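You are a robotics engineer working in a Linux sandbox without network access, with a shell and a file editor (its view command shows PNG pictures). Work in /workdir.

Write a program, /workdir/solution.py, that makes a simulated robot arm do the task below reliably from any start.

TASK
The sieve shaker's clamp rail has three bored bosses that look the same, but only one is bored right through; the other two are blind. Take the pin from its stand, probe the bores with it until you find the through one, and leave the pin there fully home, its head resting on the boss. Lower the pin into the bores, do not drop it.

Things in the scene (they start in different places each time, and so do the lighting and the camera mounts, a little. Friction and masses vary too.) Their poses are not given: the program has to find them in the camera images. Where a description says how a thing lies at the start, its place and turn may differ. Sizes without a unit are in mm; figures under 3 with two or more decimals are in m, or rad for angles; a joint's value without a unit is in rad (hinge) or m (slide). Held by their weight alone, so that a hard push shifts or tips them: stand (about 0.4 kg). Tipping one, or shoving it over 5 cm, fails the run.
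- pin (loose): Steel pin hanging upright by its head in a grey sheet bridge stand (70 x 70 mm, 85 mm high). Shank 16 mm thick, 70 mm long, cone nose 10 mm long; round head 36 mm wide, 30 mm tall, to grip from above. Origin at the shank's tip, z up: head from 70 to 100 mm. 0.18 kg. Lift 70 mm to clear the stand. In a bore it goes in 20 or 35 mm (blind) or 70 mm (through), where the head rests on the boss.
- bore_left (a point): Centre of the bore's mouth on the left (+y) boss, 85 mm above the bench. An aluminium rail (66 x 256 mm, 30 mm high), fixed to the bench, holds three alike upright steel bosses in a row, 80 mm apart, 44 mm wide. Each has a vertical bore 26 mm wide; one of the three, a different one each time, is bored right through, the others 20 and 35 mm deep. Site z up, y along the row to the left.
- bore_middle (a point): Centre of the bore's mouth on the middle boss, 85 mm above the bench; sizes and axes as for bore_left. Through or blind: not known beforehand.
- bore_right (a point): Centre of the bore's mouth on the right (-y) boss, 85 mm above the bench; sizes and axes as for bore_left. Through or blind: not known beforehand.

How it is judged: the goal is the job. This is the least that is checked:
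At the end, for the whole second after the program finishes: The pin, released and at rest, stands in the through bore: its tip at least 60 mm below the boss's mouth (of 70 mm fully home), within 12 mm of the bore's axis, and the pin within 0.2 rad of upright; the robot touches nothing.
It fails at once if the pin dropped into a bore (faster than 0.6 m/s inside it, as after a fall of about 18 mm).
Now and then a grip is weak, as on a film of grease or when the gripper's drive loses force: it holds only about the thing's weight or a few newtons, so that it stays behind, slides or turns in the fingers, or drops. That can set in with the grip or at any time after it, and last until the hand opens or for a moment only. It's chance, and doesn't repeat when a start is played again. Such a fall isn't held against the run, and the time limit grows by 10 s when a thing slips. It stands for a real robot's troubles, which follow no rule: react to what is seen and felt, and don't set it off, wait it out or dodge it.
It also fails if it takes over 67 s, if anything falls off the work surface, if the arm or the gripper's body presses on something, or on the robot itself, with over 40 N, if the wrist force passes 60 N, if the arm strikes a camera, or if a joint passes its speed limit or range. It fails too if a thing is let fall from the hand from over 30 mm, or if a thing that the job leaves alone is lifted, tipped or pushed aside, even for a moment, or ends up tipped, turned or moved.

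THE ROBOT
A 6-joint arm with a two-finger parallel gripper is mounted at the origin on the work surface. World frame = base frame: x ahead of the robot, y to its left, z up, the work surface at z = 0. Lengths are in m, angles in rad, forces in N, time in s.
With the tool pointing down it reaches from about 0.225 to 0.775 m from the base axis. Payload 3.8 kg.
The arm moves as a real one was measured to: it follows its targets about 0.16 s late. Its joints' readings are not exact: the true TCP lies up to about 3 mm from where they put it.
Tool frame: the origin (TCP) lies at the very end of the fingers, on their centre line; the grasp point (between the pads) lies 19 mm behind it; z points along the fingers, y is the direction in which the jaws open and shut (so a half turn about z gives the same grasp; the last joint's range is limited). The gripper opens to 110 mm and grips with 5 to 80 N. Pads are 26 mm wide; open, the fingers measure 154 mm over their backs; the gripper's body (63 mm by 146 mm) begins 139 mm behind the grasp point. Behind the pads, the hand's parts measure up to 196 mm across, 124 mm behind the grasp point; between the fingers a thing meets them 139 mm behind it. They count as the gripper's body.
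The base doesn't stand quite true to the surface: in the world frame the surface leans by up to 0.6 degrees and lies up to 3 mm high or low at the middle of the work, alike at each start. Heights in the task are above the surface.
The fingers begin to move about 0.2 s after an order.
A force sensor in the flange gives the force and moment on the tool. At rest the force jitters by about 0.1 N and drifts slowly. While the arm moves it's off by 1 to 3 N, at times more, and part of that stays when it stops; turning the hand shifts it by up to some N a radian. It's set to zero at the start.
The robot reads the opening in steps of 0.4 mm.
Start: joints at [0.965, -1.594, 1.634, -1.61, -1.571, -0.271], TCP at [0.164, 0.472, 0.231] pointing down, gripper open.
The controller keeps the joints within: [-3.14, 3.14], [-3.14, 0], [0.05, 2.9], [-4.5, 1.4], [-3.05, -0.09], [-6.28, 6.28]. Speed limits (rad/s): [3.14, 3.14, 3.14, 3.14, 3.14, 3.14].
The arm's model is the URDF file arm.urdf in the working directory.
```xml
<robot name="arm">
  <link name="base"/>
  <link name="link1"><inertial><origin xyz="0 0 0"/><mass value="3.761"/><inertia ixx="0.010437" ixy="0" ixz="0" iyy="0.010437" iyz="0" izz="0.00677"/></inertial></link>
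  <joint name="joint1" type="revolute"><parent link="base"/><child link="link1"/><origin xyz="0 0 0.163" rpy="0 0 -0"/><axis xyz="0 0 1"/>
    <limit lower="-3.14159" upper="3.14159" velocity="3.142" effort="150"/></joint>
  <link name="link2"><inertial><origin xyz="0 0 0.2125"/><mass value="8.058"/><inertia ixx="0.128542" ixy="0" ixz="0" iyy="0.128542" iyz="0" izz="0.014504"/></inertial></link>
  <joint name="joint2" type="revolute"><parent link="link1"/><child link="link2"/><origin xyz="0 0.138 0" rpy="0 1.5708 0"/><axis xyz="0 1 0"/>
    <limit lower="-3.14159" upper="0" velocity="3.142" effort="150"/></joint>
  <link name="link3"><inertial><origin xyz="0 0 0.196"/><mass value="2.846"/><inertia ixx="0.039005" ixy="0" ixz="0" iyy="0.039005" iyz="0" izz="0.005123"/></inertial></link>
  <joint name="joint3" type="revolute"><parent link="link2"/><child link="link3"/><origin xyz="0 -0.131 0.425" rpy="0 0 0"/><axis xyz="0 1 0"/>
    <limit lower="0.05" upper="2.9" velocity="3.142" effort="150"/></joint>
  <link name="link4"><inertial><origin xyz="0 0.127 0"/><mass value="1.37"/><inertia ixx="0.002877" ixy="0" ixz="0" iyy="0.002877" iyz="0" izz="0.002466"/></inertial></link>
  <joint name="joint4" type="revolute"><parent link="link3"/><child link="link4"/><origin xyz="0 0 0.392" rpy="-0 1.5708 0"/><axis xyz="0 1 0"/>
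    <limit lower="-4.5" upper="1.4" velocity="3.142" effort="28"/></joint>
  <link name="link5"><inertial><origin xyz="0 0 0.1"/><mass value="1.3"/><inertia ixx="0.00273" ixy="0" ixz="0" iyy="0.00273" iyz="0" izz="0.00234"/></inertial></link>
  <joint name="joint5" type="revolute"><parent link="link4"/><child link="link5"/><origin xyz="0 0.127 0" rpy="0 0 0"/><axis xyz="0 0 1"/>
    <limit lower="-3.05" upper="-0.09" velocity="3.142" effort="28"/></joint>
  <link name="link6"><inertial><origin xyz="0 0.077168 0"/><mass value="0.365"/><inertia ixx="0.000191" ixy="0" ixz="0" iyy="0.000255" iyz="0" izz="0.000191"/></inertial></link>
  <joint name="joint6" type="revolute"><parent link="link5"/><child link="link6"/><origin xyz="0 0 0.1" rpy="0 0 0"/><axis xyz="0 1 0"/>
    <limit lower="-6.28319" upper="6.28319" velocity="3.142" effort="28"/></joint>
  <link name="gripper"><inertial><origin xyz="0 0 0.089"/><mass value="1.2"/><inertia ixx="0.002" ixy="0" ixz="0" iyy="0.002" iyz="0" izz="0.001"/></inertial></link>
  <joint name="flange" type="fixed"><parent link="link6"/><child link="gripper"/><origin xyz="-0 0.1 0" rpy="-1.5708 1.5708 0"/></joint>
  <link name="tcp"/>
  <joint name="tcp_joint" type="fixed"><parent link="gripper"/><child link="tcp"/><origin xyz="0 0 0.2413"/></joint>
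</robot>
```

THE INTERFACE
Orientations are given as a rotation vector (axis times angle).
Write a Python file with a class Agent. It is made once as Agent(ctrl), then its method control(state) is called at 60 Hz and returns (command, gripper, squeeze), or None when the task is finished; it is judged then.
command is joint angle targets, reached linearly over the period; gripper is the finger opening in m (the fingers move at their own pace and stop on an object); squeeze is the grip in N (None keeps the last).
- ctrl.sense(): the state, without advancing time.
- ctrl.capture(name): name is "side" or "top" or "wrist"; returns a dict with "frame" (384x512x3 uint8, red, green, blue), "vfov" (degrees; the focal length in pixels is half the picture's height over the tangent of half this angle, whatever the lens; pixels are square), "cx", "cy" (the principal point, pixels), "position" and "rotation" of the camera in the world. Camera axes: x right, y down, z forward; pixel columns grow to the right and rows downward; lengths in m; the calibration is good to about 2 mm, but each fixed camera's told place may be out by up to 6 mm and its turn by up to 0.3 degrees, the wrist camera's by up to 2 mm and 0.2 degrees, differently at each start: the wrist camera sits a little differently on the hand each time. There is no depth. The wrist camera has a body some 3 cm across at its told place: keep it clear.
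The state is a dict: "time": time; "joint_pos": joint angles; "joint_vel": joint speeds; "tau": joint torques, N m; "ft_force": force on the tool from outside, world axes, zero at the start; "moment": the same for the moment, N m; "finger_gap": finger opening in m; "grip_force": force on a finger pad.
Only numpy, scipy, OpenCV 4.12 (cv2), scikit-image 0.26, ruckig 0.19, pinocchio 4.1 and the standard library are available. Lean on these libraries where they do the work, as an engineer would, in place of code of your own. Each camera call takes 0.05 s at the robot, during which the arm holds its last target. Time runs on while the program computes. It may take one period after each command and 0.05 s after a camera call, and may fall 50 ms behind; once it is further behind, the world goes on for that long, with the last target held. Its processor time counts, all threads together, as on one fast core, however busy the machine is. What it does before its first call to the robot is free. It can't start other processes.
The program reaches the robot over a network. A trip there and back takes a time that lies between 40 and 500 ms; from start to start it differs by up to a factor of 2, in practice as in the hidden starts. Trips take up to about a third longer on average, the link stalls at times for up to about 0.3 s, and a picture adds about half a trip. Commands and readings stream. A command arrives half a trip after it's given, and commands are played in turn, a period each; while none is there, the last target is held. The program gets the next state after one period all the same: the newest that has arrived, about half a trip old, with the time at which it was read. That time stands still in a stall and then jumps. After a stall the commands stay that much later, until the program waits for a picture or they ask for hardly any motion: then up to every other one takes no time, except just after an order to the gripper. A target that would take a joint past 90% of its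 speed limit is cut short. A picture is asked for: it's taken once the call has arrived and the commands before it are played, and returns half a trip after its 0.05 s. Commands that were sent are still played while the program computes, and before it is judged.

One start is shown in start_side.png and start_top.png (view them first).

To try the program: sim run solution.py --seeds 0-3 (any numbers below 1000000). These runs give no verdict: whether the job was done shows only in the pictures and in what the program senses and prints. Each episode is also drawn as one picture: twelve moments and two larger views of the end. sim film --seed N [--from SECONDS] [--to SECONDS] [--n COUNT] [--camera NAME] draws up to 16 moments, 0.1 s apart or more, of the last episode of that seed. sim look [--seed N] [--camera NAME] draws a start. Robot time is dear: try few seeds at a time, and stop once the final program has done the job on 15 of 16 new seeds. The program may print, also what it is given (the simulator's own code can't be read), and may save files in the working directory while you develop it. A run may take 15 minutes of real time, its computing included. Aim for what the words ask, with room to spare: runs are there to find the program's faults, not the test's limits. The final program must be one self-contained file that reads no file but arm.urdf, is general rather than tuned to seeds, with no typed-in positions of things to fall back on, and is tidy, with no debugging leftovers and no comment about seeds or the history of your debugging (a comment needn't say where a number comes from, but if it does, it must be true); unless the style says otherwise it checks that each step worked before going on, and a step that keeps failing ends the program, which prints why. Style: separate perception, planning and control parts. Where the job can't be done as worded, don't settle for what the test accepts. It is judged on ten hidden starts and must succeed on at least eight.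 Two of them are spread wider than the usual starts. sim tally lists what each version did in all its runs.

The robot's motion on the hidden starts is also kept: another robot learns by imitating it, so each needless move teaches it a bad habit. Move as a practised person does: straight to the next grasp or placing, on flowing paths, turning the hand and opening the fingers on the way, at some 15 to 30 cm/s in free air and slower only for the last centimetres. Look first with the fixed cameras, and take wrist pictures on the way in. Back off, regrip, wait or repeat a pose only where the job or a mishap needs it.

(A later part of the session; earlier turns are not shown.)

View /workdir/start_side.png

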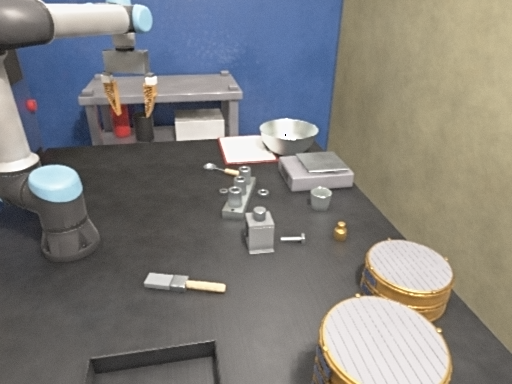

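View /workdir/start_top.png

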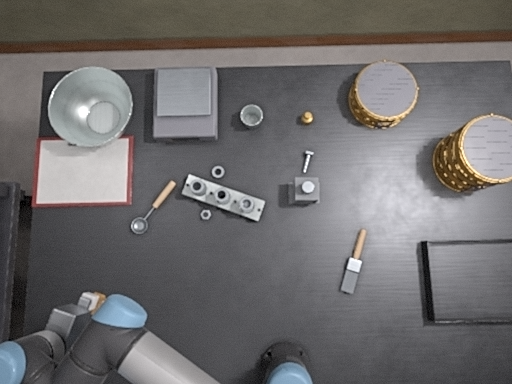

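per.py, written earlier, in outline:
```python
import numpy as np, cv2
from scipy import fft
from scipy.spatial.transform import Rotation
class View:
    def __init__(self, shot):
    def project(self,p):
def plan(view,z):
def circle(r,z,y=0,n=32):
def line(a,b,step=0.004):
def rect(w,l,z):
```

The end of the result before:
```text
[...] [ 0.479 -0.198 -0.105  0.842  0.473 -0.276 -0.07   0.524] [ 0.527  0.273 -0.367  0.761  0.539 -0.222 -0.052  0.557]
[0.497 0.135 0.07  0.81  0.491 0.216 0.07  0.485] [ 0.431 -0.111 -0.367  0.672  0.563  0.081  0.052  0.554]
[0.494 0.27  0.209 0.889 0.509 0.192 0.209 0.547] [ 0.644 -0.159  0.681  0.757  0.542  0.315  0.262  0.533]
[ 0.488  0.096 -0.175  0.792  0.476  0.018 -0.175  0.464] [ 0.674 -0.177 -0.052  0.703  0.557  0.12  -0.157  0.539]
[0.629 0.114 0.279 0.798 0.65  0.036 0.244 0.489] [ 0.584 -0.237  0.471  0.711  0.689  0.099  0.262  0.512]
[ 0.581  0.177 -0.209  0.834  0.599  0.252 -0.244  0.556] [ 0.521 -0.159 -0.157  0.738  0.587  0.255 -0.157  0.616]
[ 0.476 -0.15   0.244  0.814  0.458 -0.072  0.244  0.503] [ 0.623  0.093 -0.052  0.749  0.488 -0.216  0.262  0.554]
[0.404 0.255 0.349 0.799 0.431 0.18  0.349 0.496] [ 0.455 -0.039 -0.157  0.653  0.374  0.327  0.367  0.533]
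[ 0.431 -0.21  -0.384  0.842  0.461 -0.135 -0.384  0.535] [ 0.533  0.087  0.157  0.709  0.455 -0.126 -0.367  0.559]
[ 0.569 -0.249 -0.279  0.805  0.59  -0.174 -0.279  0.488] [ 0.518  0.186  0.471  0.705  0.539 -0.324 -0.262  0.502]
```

```bash
cd /workdir; sed '/^if __name__/,$d' per.py > ex1.py; cat >> ex1.py <<'E'
import pinocchio, ruckig, pickle
class Agent:
    def __init__(s,c):
        s.c=c; s.m=pinocchio.buildModelFromUrdf('arm.urdf'); s.d=s.m.createData(); s.f=s.m.getFrameId('tcp'); s.g=s.run(); s.shots=[]; s.log=[]; s.open=.11; s.sq=20
    def ik(s,p):
        R=Rotation.from_euler('ZY',[p[3],np.pi]).as_matrix(); q=s.q.copy()
        for _ in range(3):
            J=pinocchio.computeFrameJacobian(s.m,s.d,q,s.f,pinocchio.LOCAL_WORLD_ALIGNED); pinocchio.framesForwardKinematics(s.m,s.d,q); T=s.d.oMf[s.f]
            q=q+np.linalg.solve(J,np.r_[p[:3]-T.translation,pinocchio.log3(R@T.rotation.T)])
        return q
    def fk(s,q):
        pinocchio.framesForwardKinematics(s.m,s.d,q); T=s.d.oMf[s.f]; return np.r_[T.translation,np.arctan2(-T.rotation[0,1],T.rotation[1,1])]
    def go(s,p,v=.2):
        p=np.array(p);a=s.p.copy(); n=int(max(np.linalg.norm((p-a)[:3])/v,.5)*60)
        for i in range(1,n+1):
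            u=i/n; s.p=a+(p-a)*u**3*(10-15*u+6*u*u); yield
    def cap(s,n):
        x=s.c.capture(n); s.shots.append((n,x,s.p.copy(),s.c.sense())); return View(x)
    def wait(s,t):
        for _ in range(int(t*60)): yield
    def run(s):
        s.q=s.st['joint_pos'].copy(); s.p=s.fk(s.q)
        v=s.cap('top'); r=search(v,RAIL,np.radians(np.arange(-30,30,2.)))[0];t=search(v,STAND,np.radians(np.arange(-45,45,6.)))[0]
        s.open=.07
        yield from s.go([r[0],r[1],.19,0]); s.cap('wrist'); yield from s.wait(.3); s.cap('wrist')
        yield from s.go([t[0],t[1],.165,0]); s.cap('wrist'); yield from s.wait(.3); s.cap('wrist')
        s.name=f'data/w{int(r[0]*1000)}.pkl'
    def control(s,st):
        s.st=st
        try: next(s.g)
        except StopIteration:
            pickle.dump((s.shots,s.log),open(s.name,'wb')); return None
        s.q=s.ik(s.p); s.log.append((st,s.p.copy(),s.fk(st['joint_pos'])))
        return s.q,s.open,s.sq
E
sim run ex1.py --seeds 1-3; python3 -c "
import pickle,glob,numpy as np,cv2
D=[pickle.load(open(f,'rb'))[0] for f in sorted(glob.glob('data/w*.pkl'))]
cv2.imwrite('m.png',np.vstack([np.hstack([s[1]['frame'][...,::-1] for s in d[1:]]) for d in D]))"
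```

View /workdir/m.png

```text
seed 1: ran (6.22 s, 0.15 s of it while the program computed)
  peaks (forces smoothed over 0.04 s; joint_speed as a share of its limit): {'wrist_N': 1.15, 'joint_speed': 0.27}
seed 2: ran (7.92 s, 0.15 s of it while the program computed)
  peaks (forces smoothed over 0.04 s; joint_speed as a share of its limit): {'wrist_N': 2.48, 'joint_speed': 0.23}
seed 3: ran (6.58 s, 0.15 s of it while the program computed)
  peaks (forces smoothed over 0.04 s; joint_speed as a share of its limit): {'wrist_N': 1.31, 'joint_speed': 0.26}
seed 1 drawn, picture: /workdir/pics/film_15_1.png
seed 2 drawn, picture: /workdir/pics/film_15_2.png
seed 3 drawn, picture: /workdir/pics/film_15_3.png
3 run
```

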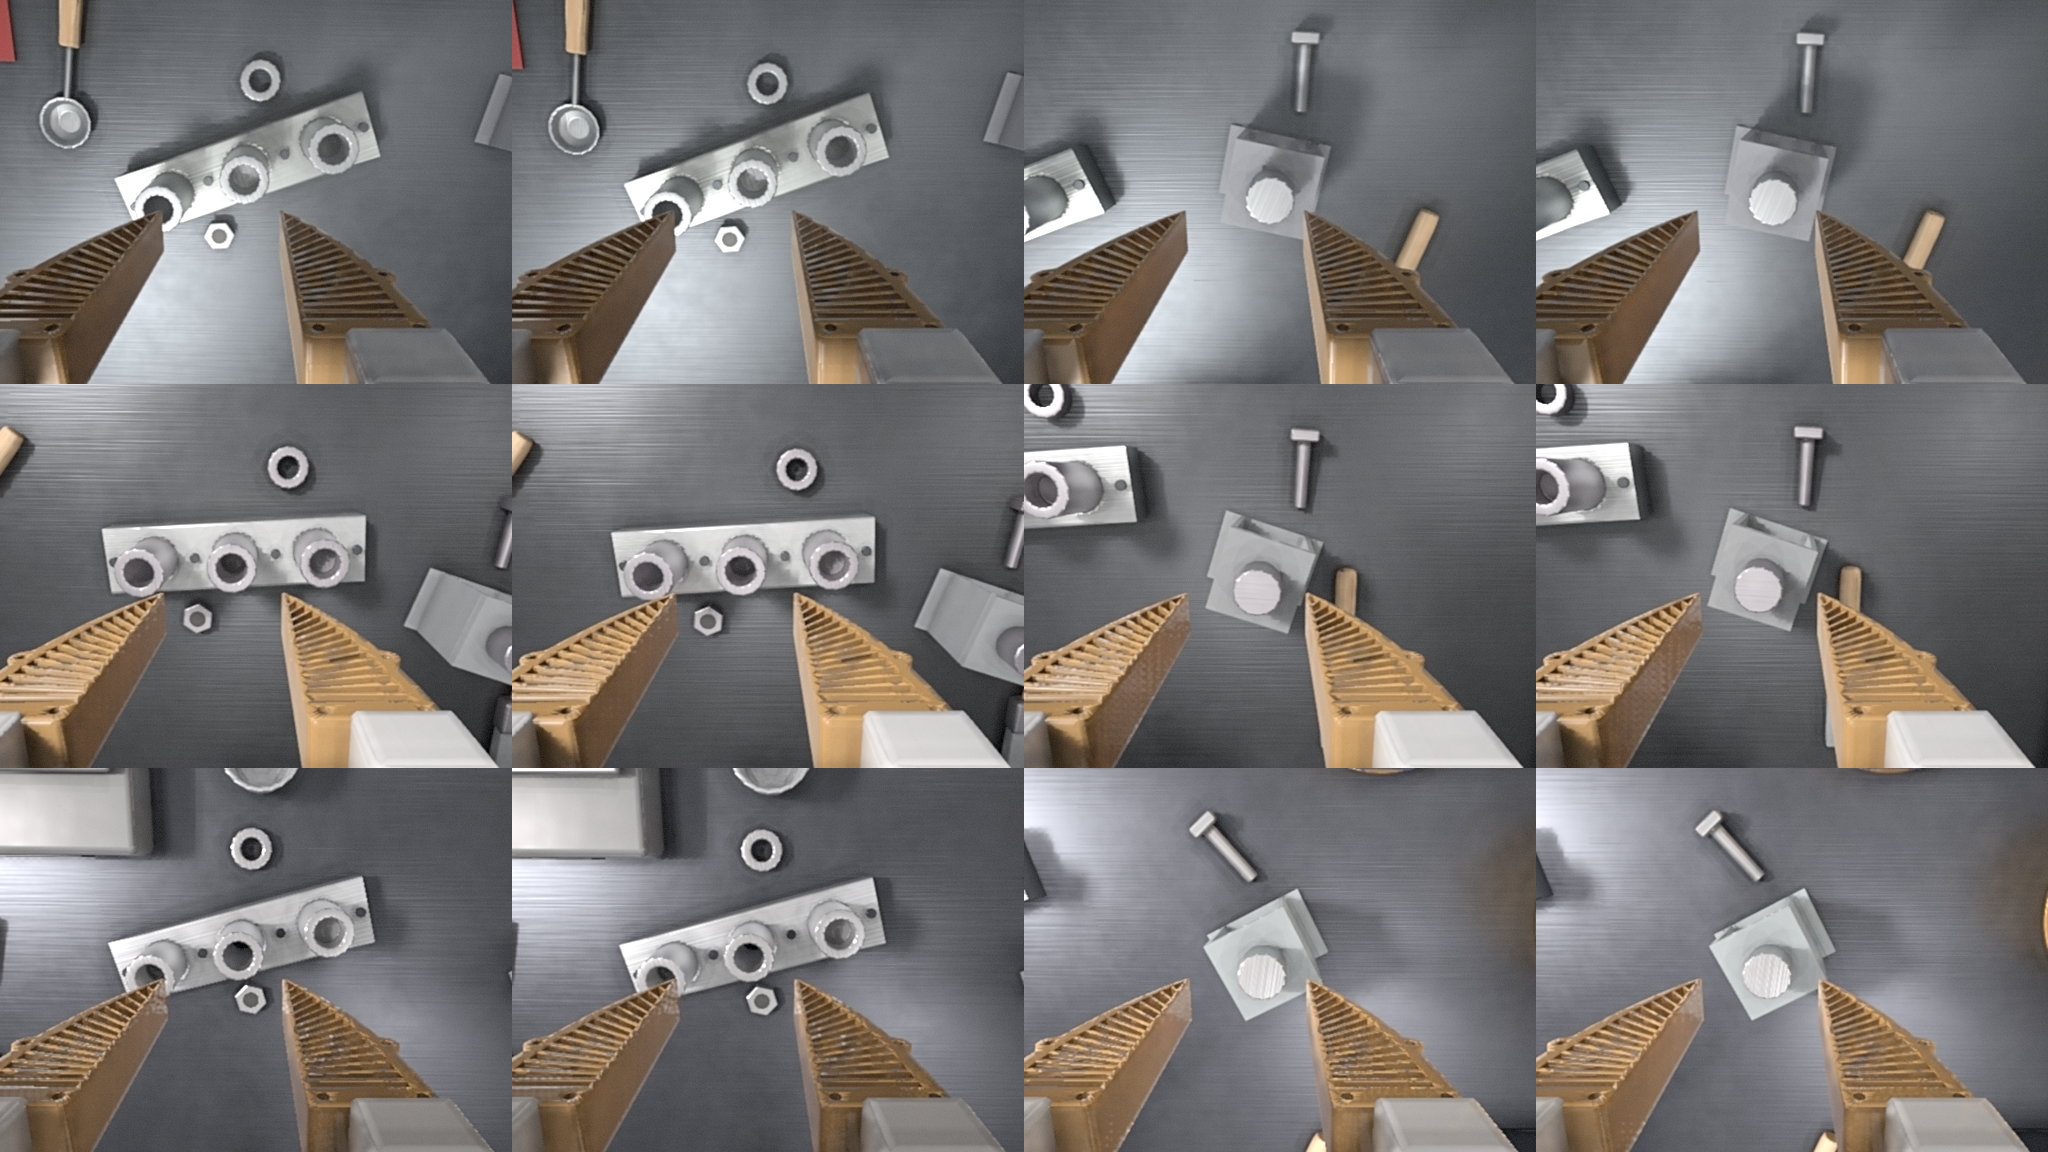

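```bash
cd /workdir; cat > fit.py <<'E'
from per import *
import pickle,glob,time
from scipy import ndimage, optimize
np.set_printoptions(precision=4,suppress=True,linewidth=200)
def prep(v):
    im=cv2.GaussianBlur(v.rgb.astype(np.float32),(0,0),0.7)
    v.g=cv2.Scharr(im,-1,1,0,scale=1/32),cv2.Scharr(im,-1,0,1,scale=1/32)
def place(M,P):
    P=np.atleast_2d(P);R=Rotation.from_euler('z',P[:,3:4]).as_matrix().transpose(0,2,1)
    return M[:,:3]@R+P[:,None,:3],M[:,3:]@R
def score(v,M,P):
    p,t=place(M,P);u=v.project(p);d=v.project(p+1e-3*t)-u;d/=np.linalg.norm(d,axis=-1,keepdims=True)
    u=u.astype(np.float32);gx,gy=[cv2.remap(g,u,None,cv2.INTER_CUBIC) for g in v.g]
    a=((gx*d[...,1:]-gy*d[...,:1])**2).mean(-1);b=((gx*d[...,:1]+gy*d[...,1:])**2).mean(-1)
    m=np.sqrt(a+b)+1e-6
    return ((a-b)/m/(m+5)).mean(-1)
def fit(v,M,p0,freez=True):
    g=np.arange(-.016,.0161,.001);G=np.array([[x,y,0,0] for x in g for y in g])+p0
    p=G[score(v,M,G).argmax()]
    sc=np.array([.001,.001,.003*freez,.015])
    r=optimize.minimize(lambda x:-score(v,M,p+x*sc)[0],np.zeros(4),method='Nelder-Mead',options=dict(initial_simplex=np.vstack([np.zeros(4),np.eye(4)]),xatol=.02,fatol=1e-4))
    return p+r.x*sc,-r.fun
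rows=[]
for f in sorted(glob.glob('data/w*.pkl')):
    S=pickle.load(open(f,'rb'))[0];v=View(S[0][1]);prep(v)
    r=search(v,RAIL,np.radians(np.arange(-30,30,2.)))[0];t=search(v,STAND,np.radians(np.arange(-45,45,6.)))[0]
    r=fit(v,RAIL,[r[0],r[1],0,r[2]],0);t=fit(v,STAND,[t[0],t[1],0,t[2]],0);print('top',r,t)
    row=[]
    for s,M,p in zip(S[1:],(RAIL,RAIL,STAND,STAND),(r,r,t,t)):
        v=View(s[1]);prep(v);t0=time.time();q,sc=fit(v,M,p[0]);print(v.origin,q,sc,time.time()-t0)
        for z in np.unique(M[:,2]): print('      ',z,*fit(v,M[M[:,2]==z],q))
        im=cv2.resize(v.rgb[...,::-1],None,fx=4,fy=4,interpolation=cv2.INTER_CUBIC);U=(v.project(place(M,q)[0])[0]+.5)*4-.5
        for u in U: cv2.circle(im,tuple(np.rint(u).astype(int)),1,(0,0,255),-1)
        c=U.mean(0).astype(int);w=600 if M is RAIL else 280;row.append(im[c[1]-280:c[1]+280,c[0]-w:c[0]+w])
    rows.append(np.hstack(row[::2]))
cv2.imwrite('m.png',np.vstack(rows))
E
python3 fit.py
```

View /workdir/m.png

```text
top (array([0.4031, 0.2536, 0.    , 0.362 ]), np.float64(0.7731876163652693)) (array([ 0.4541, -0.0392,  0.    , -0.1915]), np.float64(0.5785495145941695))
[0.4814 0.2395 0.4118] [0.4065 0.2503 0.0016 0.3523] 0.6689623884092818 0.06579399108886719
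       0.03 [0.407  0.2497 0.0024 0.3524] 0.7104562287984146
       0.085 [0.4063 0.2503 0.0011 0.3494] 0.6444879076040431
[0.4844 0.2349 0.4113] [0.4068 0.2502 0.0016 0.352 ] 0.6186338589273098 0.08008623123168945
       0.03 [0.4067 0.2496 0.0016 0.3538] 0.6884202001960997
       0.085 [0.4067 0.2505 0.0021 0.3581] 0.5654161434746096
[ 0.5344 -0.0528  0.3868] [ 0.4564 -0.0444 -0.0001 -0.2082] 0.5367036965374674 0.02872490882873535
       0.085 [ 0.4568 -0.0441  0.0013 -0.2127] 0.5508934828455051
       0.115 [ 0.4552 -0.0424 -0.0072 -0.2325] 0.6404651497498056
[ 0.5354 -0.0591  0.3863] [ 0.4566 -0.0448  0.0015 -0.2064] 0.5432426670039451 0.027654409408569336
       0.085 [ 0.4569 -0.0442  0.0016 -0.2136] 0.5640675653266597
       0.115 [ 0.457  -0.0425 -0.0002 -0.2155] 0.6261735791773014
top (array([0.4968, 0.1366, 0.    , 0.0707]), np.float64(0.7393181576629834)) (array([ 0.4301, -0.109 ,  0.    , -0.3084]), np.float64(0.6623785659099077))
[0.5751 0.1181 0.4115] [0.4971 0.1398 0.0031 0.0584] 0.7095636195835086 0.06290936470031738
       0.03 [0.4972 0.1394 0.0039 0.0568] 0.7845983662682448
       0.085 [0.497  0.1399 0.0032 0.0588] 0.6297353228173351
[0.5774 0.1149 0.4113] [0.4971 0.1404 0.0024 0.0625] 0.7076676564812449 0.06355071067810059
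       0.03 [0.4972 0.1396 0.0038 0.0582] 0.7770291391165962
       0.085 [0.4963 0.1405 0.0004 0.0675] 0.6888153402648174
[ 0.5137 -0.1233  0.3871] [ 0.4297 -0.105   0.0008 -0.32  ] 0.598801167024702 0.02700328826904297
       0.085 [ 0.4304 -0.1055  0.0024 -0.3205] 0.6398188880272581
       0.115 [ 0.4279 -0.1035 -0.0045 -0.2853] 0.6577182855575029
[ 0.5114 -0.1311  0.3863] [ 0.4302 -0.1049  0.0021 -0.3239] 0.612592609053661 0.03007650375366211
       0.085 [ 0.4305 -0.1054  0.0029 -0.3236] 0.6404519095561122
       0.115 [ 0.4278 -0.1036 -0.0049 -0.2633] 0.6727760552057264
top (array([0.631 , 0.1134, 0.    , 0.264 ]), np.float64(0.7336847899817451)) (array([ 0.5853, -0.237 ,  0.    ,  0.4765]), np.float64(0.6393020616859479))
[0.7079 0.0954 0.4113] [0.6268 0.1118 0.0024 0.26  ] 0.6501095559646352 0.06101036071777344
       0.03 [0.6267 0.1117 0.0032 0.2609] 0.7403982277877997
       0.085 [0.6268 0.1118 0.0022 0.261 ] 0.5594261732246255
[0.7094 0.0939 0.4113] [0.6268 0.1116 0.0021 0.2637] 0.6660425708165868 0.05670666694641113
       0.03 [0.6271 0.1112 0.0034 0.2629] 0.7506607724265374
       0.085 [0.6266 0.112  0.0011 0.265 ] 0.5813948822389374
[ 0.665  -0.2525  0.3865] [ 0.5821 -0.2378  0.0045  0.4716] 0.6086671348434912 0.028189897537231445
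       0.085 [ 0.5824 -0.2381  0.0046  0.4685] 0.7198931016659971
       0.115 [ 0.5791 -0.2365 -0.0036  0.5274] 0.5850578882565715
[ 0.6644 -0.2571  0.3863] [ 0.5818 -0.2372  0.0027  0.4642] 0.6141916437022809 0.02765202522277832
       0.085 [ 0.582  -0.2375  0.0028  0.4582] 0.6989360619001613
       0.115 [ 0.5797 -0.2363 -0.0019  0.5356] 0.5853090495705936
```

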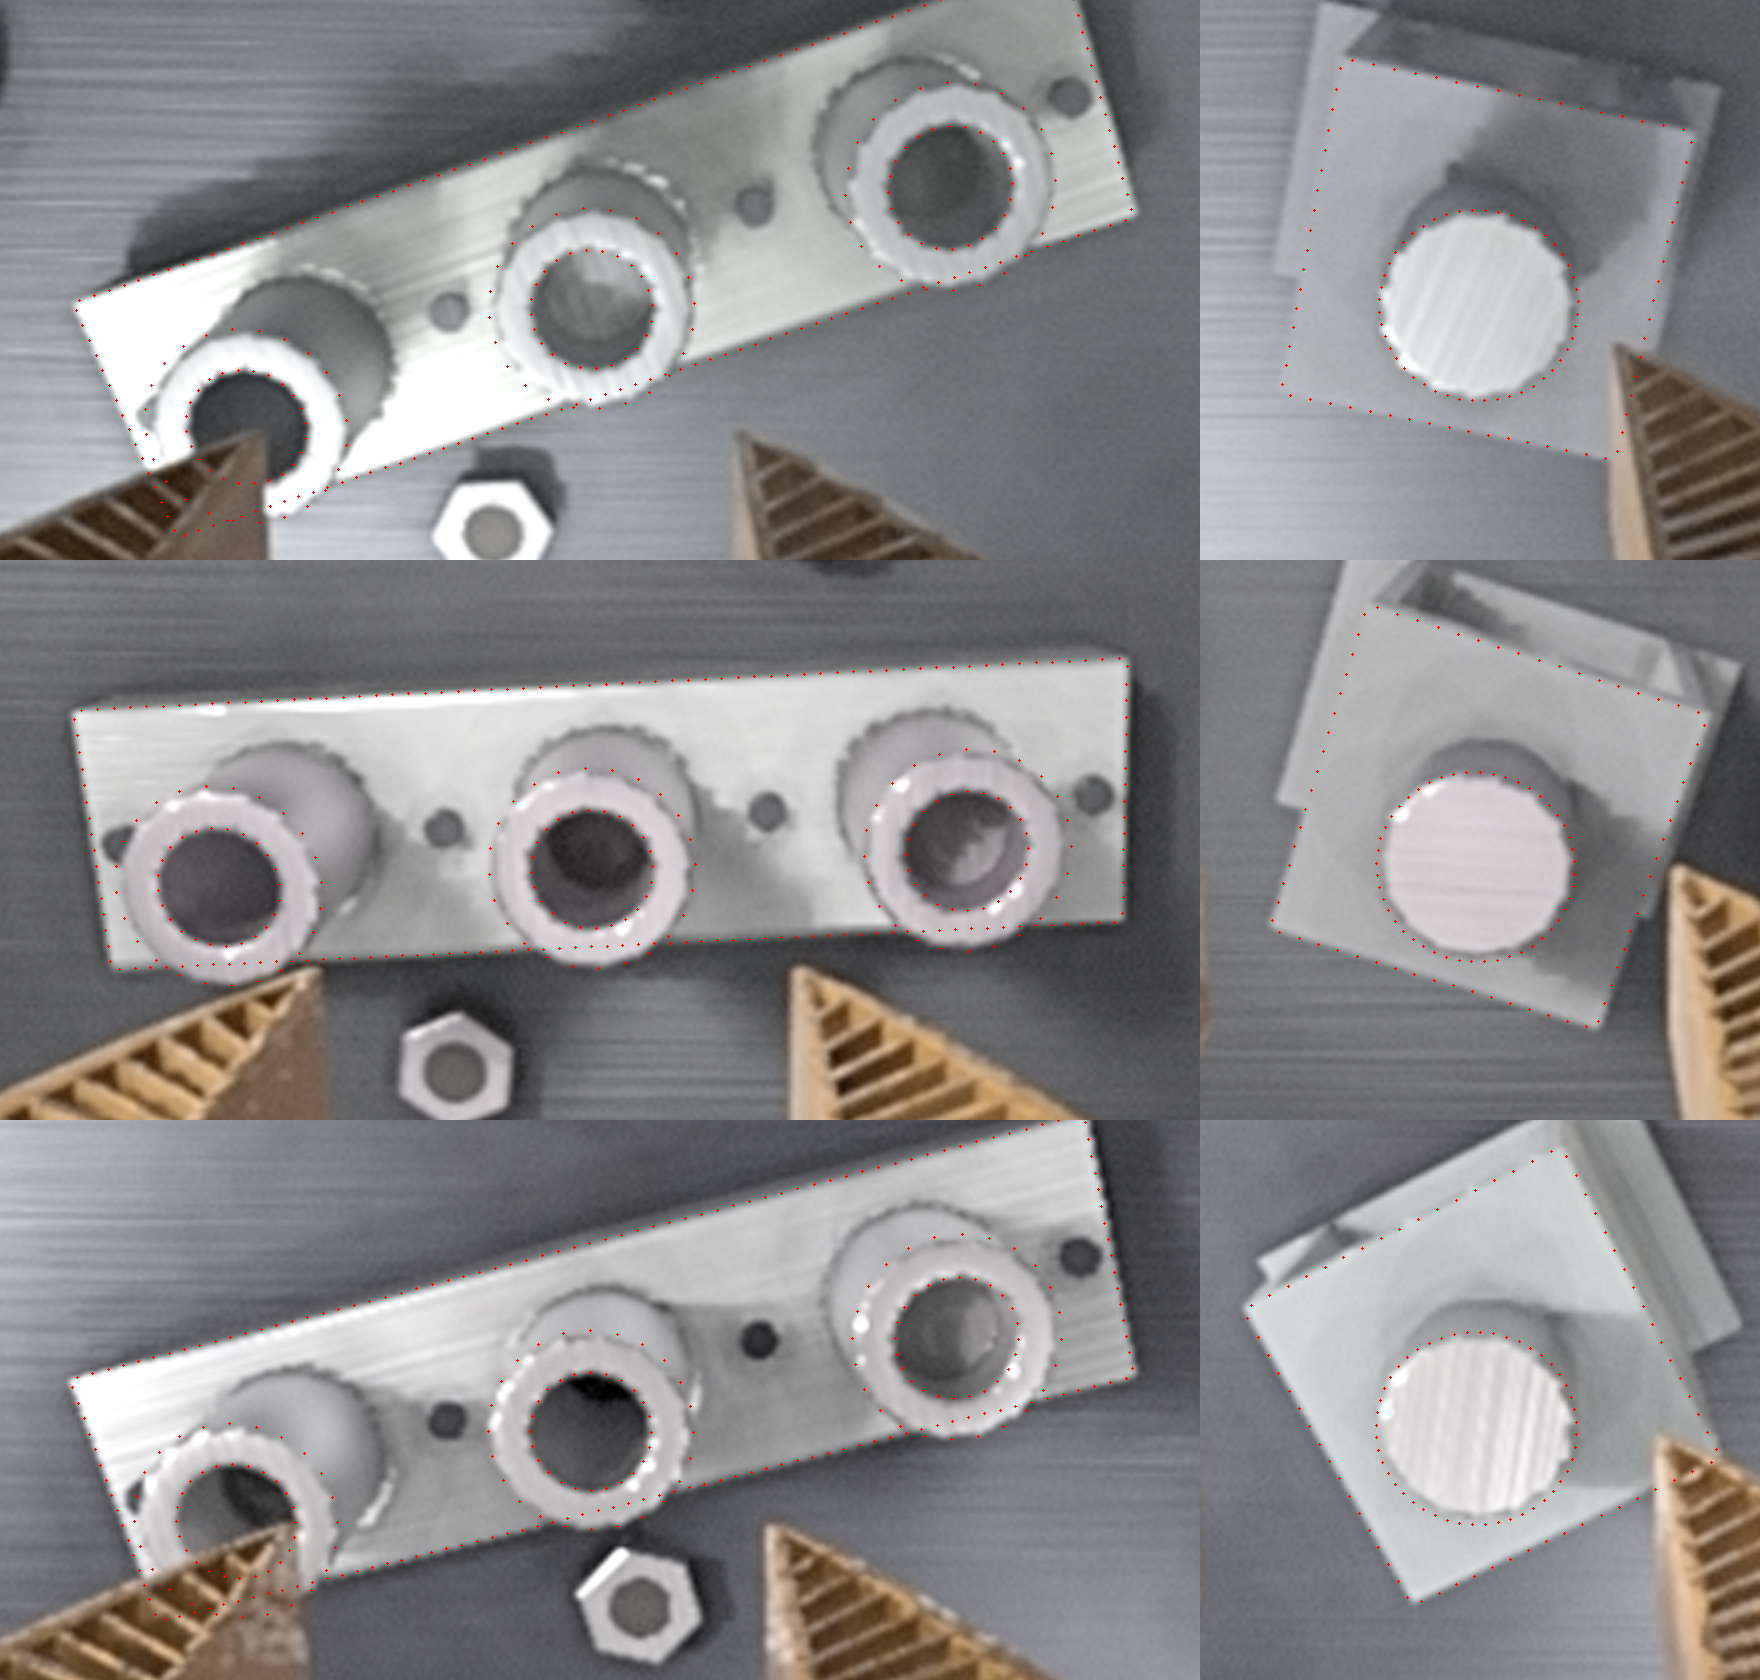

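```bash
cd /workdir; cp ex1.py ex2.py; sed -n '/^from scipy import ndim/,/^rows/p' fit.py >> ex2.py; cat >> ex2.py <<'E'
class Agent(Agent):
    def run(s):
        s.q=s.st['joint_pos'].copy(); s.p=s.fk(s.q)
        v=s.cap('top'); r=search(v,RAIL,np.radians(np.arange(-30,30,2.)))[0];t=search(v,STAND,np.radians(np.arange(-45,45,6.)))[0]
        s.name=f'data/p{int(r[0]*1000)}.pkl'
        s.open=.07
        yield from s.go([t[0],t[1],.165,0]); v=s.cap('wrist'); prep(v); t,_=fit(v,STAND,[t[0],t[1],0,t[2]])
        yield from s.go([t[0],t[1],.091+t[2],0],.08); s.open=0.02; yield from s.wait(1); s.cap('wrist')
        yield from s.go([t[0],t[1],.18,0],.1)
        yield from s.go([r[0]-.02,r[1],.18,0]); v=s.cap('wrist'); prep(v); r,sc=fit(v,RAIL,[r[0],r[1],0,r[2]]); print(t,r,sc)
        for k in (-1,0,1):
            b=r[:2]+k*.08*np.array([-np.sin(r[3]),np.cos(r[3])])
            yield from s.go([*b,.175,0],.1); s.cap('wrist'); yield from s.wait(.2); f0=s.st['ft_force'][2]
            while s.st['ft_force'][2]-f0<4 and s.p[2]>.082:
                s.p[2]-=.02/60; yield
            print(k,s.st['time'],s.p[2],s.fk(s.st['joint_pos'])[2]); yield from s.wait(.6); s.cap('wrist')
            if s.p[2]<.1:
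                s.open=.07; yield from s.wait(1); yield from s.go([*b,.175,0],.1); s.cap('wrist');return
            yield from s.go([*b,.175,0],.1)
E
sim run ex2.py --seeds 1-3; python3 -c "import matplotlib"; cat > plot.py <<'E'
import numpy as np,cv2
def plot(t,series,W=1900,H=170):
    out=[]
    for name,ys,lim in series:
        im=np.full((H,W,3),255,np.uint8); ys=np.array(ys).reshape(len(t),-1); lo,hi=lim or (ys.min(),ys.max()+1e-9)
        X=lambda x:((x-t[0])/(t[-1]-t[0])*(W-1)); Y=lambda y:(H-5-(np.clip(y,lo,hi)-lo)/(hi-lo)*(H-10))
        for s in range(int(t[0])+1,int(t[-1])+1): cv2.line(im,(int(X(s)),0),(int(X(s)),H),(225,)*3); cv2.putText(im,str(s),(int(X(s)),H-3),0,.4,(90,)*3)
        cv2.line(im,(0,int(Y(0))),(W,int(Y(0))),(200,)*3)
        for y,c in zip(ys.T,[(0,0,255),(0,150,0),(255,0,0)]): cv2.polylines(im,[np.c_[X(t),Y(y)].astype(np.int32)],False,c)
        cv2.putText(im,f'{name} [{lo:.3f},{hi:.3f}]',(5,15),0,.5,(0,0,0)); im[-1]=0; out.append(im)
    return np.vstack(out)
def logplot(L):
    t=np.array([l[0]['time'] for l in L]); g=lambda k:[l[0][k] for l in L]
    return plot(t,[('z',[(l[1][2],l[2][2]) for l in L],None),('F',g('ft_force'),None),('F',g('ft_force'),(-4,4)),('gap mm/grip',np.c_[np.array(g('finger_gap'))*1e3,g('grip_force')],(0,80))],H=140)
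E
python3 -c "
from plot import *
import pickle,glob
D=[pickle.load(open(f,'rb')) for f in sorted(glob.glob('data/p*.pkl'))]
cv2.imwrite('m2.png',np.vstack([logplot(d[1]) for d in D]))
cv2.imwrite('m.png',np.vstack([np.hstack([d[0][i][1]['frame'][...,::-1] for i in (3,4,-2,-1)]) for d in D]))"
```

View /workdir/m.png

View /workdir/m2.png

```text
seed 1: ran (27.19 s, 0.23 s of it while the program computed)
  peaks (forces smoothed over 0.04 s; joint_speed as a share of its limit): {'wrist_N': 46.85, 'joint_speed': 0.32}
  printed:
    [ 0.4566 -0.0447  0.0009 -0.2067] [0.4072 0.2501 0.0021 0.358 ] 0.6942797580363791
    -1 12.0417 0.1273333333333346 0.133018899327217
    0 16.2583 0.14133333333333423 0.147603463530452
    1 22.9833 0.09200000000000084 0.09745247192562423
seed 2: ran (24.17 s, 0.22 s of it while the program computed)
  peaks (forces smoothed over 0.04 s; joint_speed as a share of its limit): {'wrist_N': 20.55, 'joint_speed': 0.3}
  printed:
    [ 0.5818 -0.2372  0.0028  0.4701] [0.6268 0.1121 0.0036 0.2652] 0.7153536084566866
    -1 12.775 0.13733333333333433 0.14285473942528493
    0 19.925 0.08166666666666736 0.08942940680690725
seed 3: ran (28.84 s, 0.24 s of it while the program computed)
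  peaks (forces smoothed over 0.04 s; joint_speed as a share of its limit): {'wrist_N': 45.18, 'joint_speed': 0.35}
  printed:
    [ 0.4292 -0.105  -0.0039 -0.319 ] [0.4972 0.1399 0.0039 0.062 ] 0.758070790649326
    -1 11.7 0.13066666666666785 0.13690157370741496
    0 17.35 0.11100000000000113 0.11991191036771376
    1 24.6167 0.08166666666666736 0.08689828421633344
seed 1 drawn, picture: /workdir/pics/film_18_1.png
seed 2 drawn, picture: /workdir/pics/film_18_2.png
seed 3 drawn, picture: /workdir/pics/film_18_3.png
3 run
Traceback (most recent call last):
  File "<string>", line 1, in <module>
    import matplotlib
ModuleNotFoundError: No module named 'matplotlib'
```

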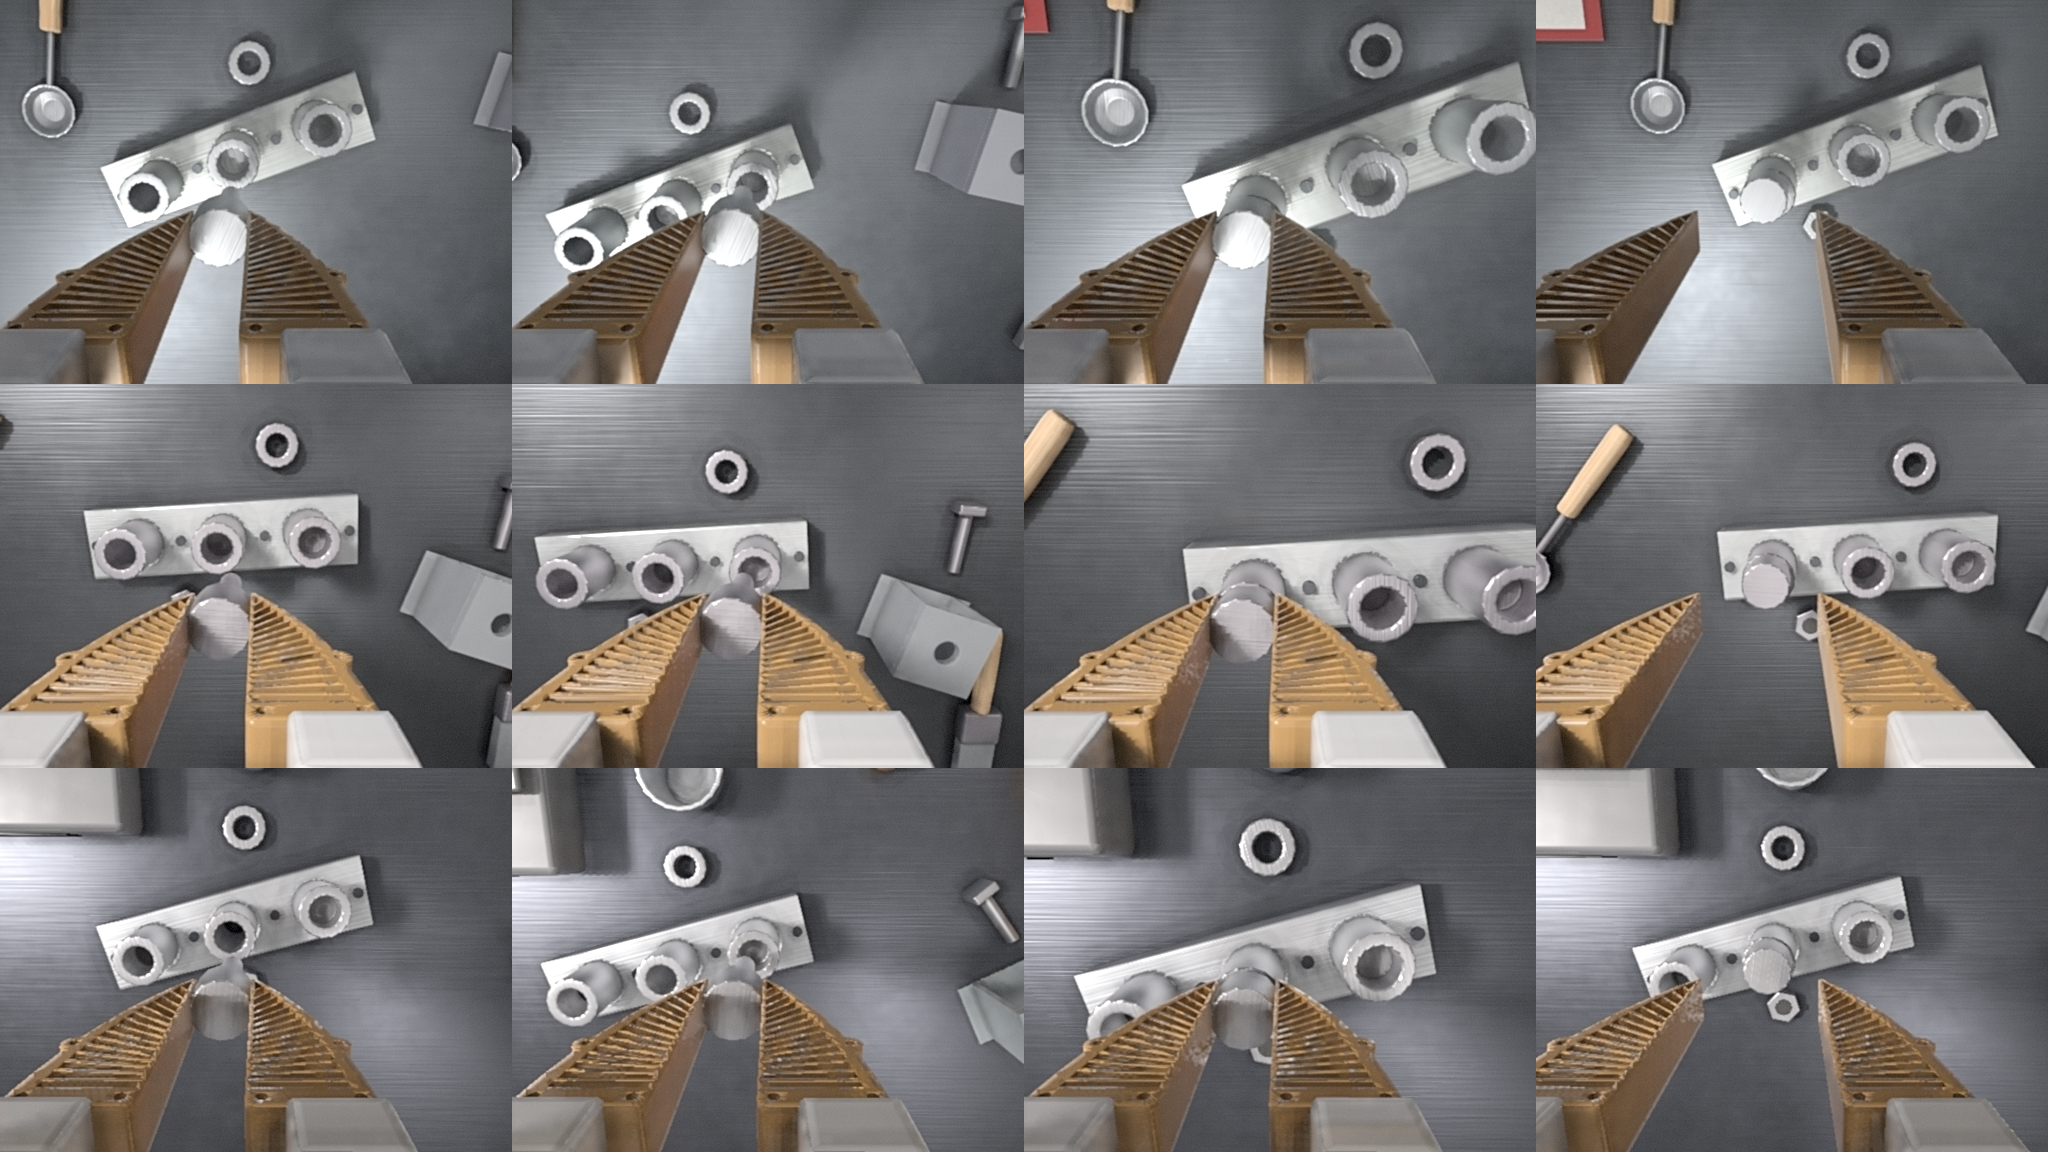

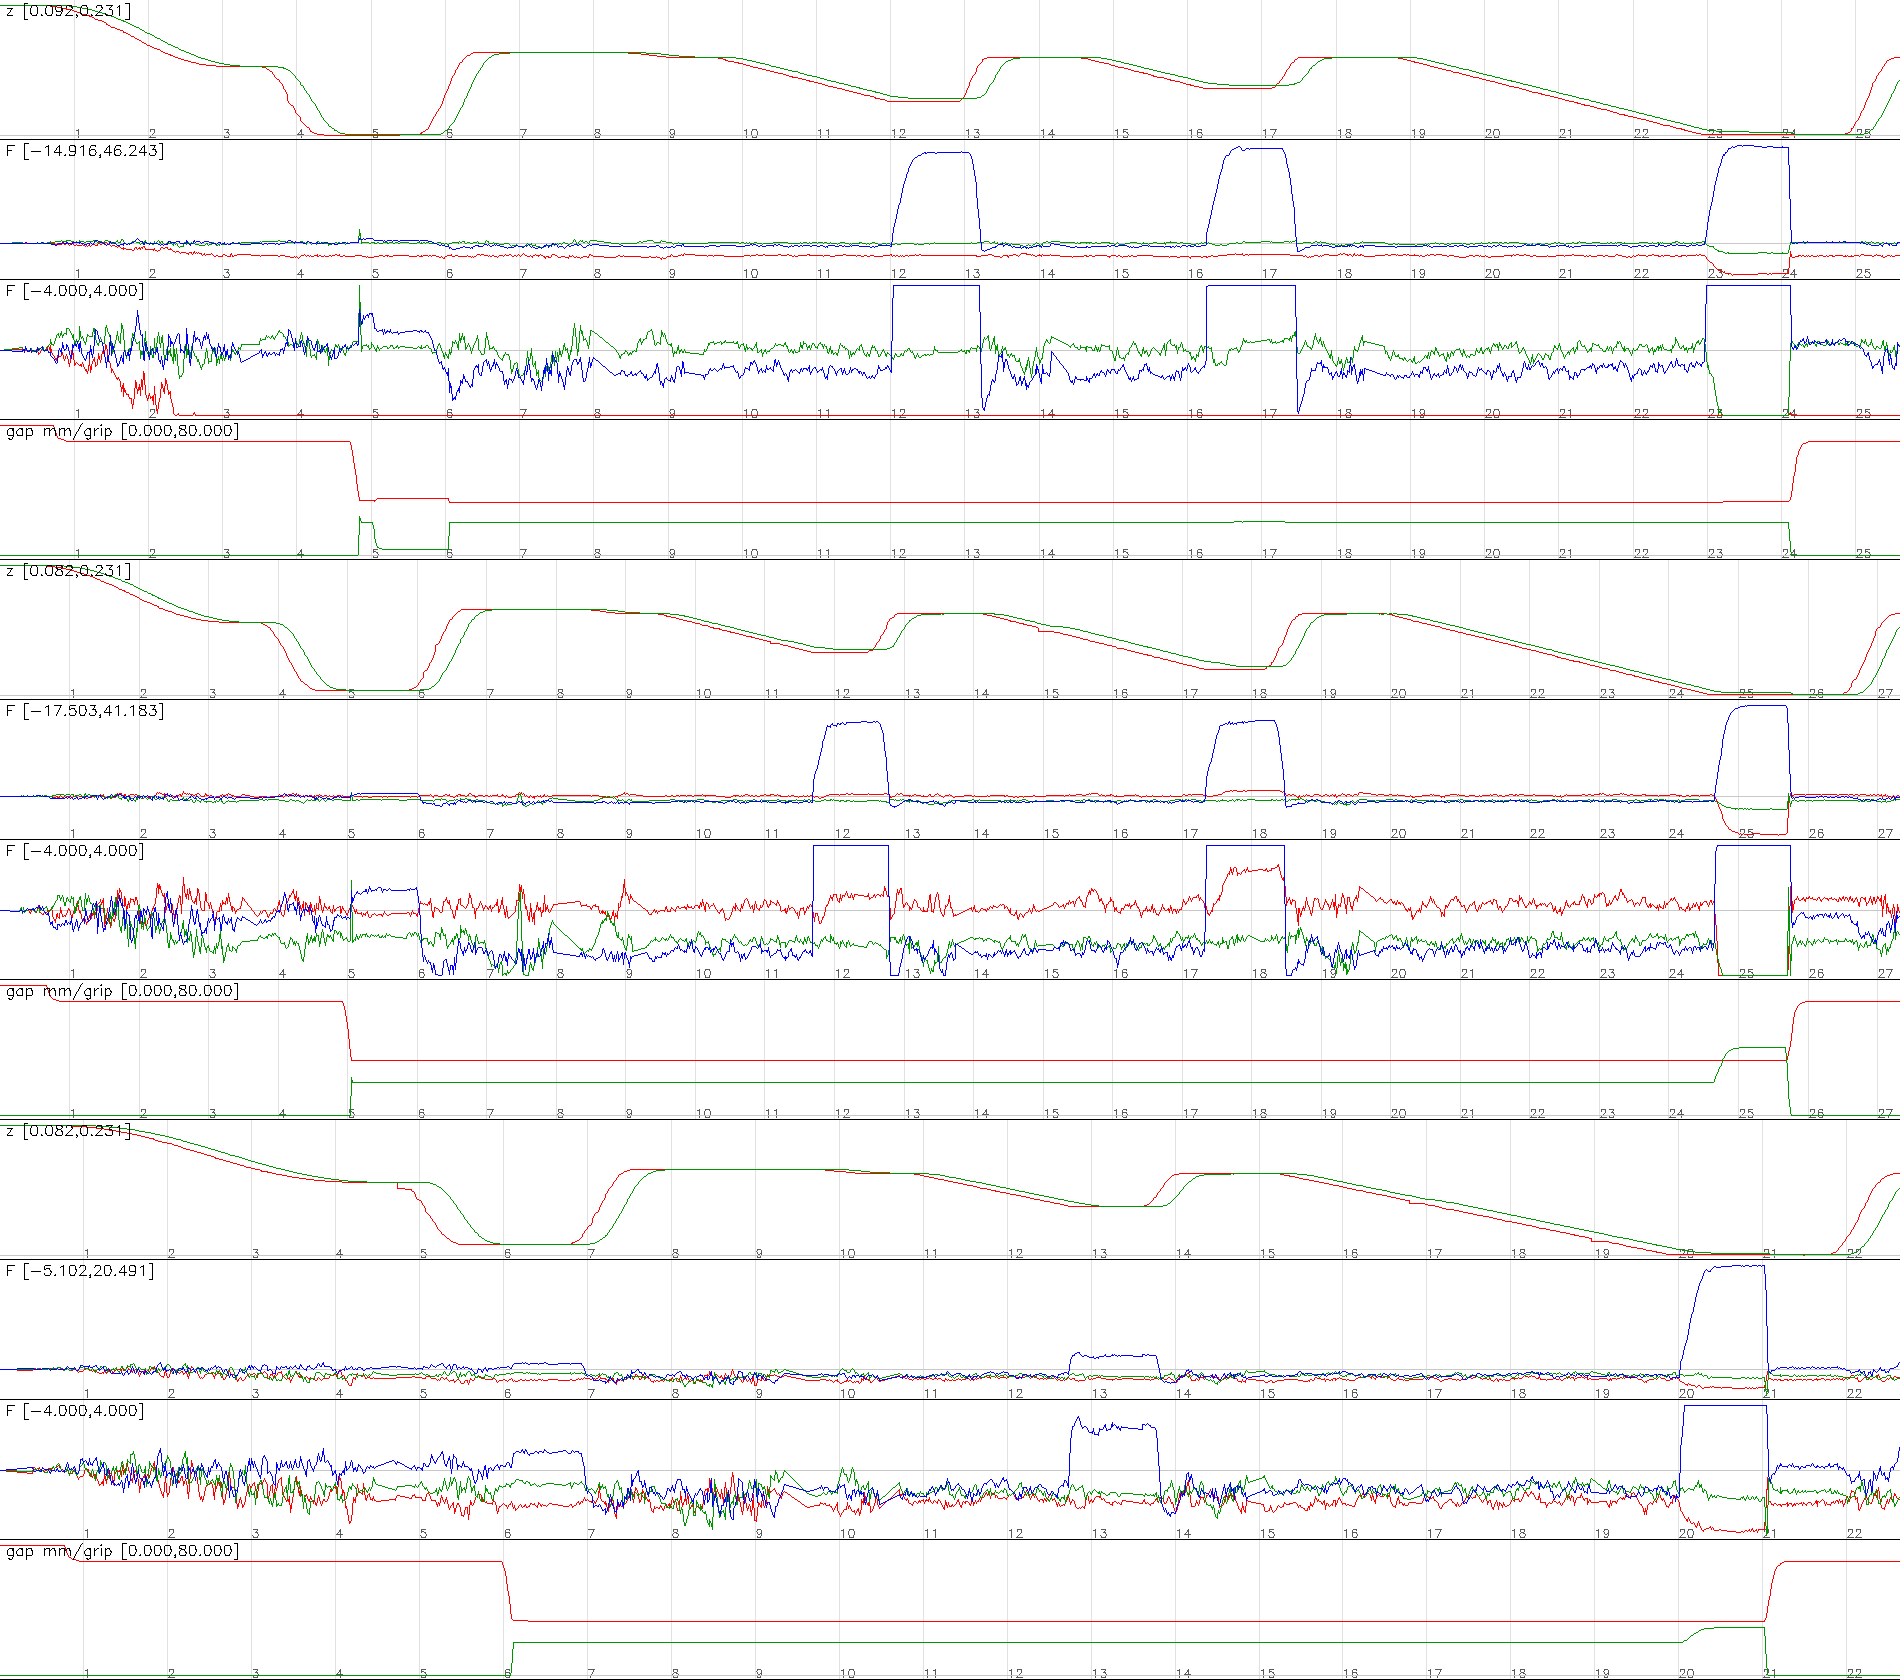

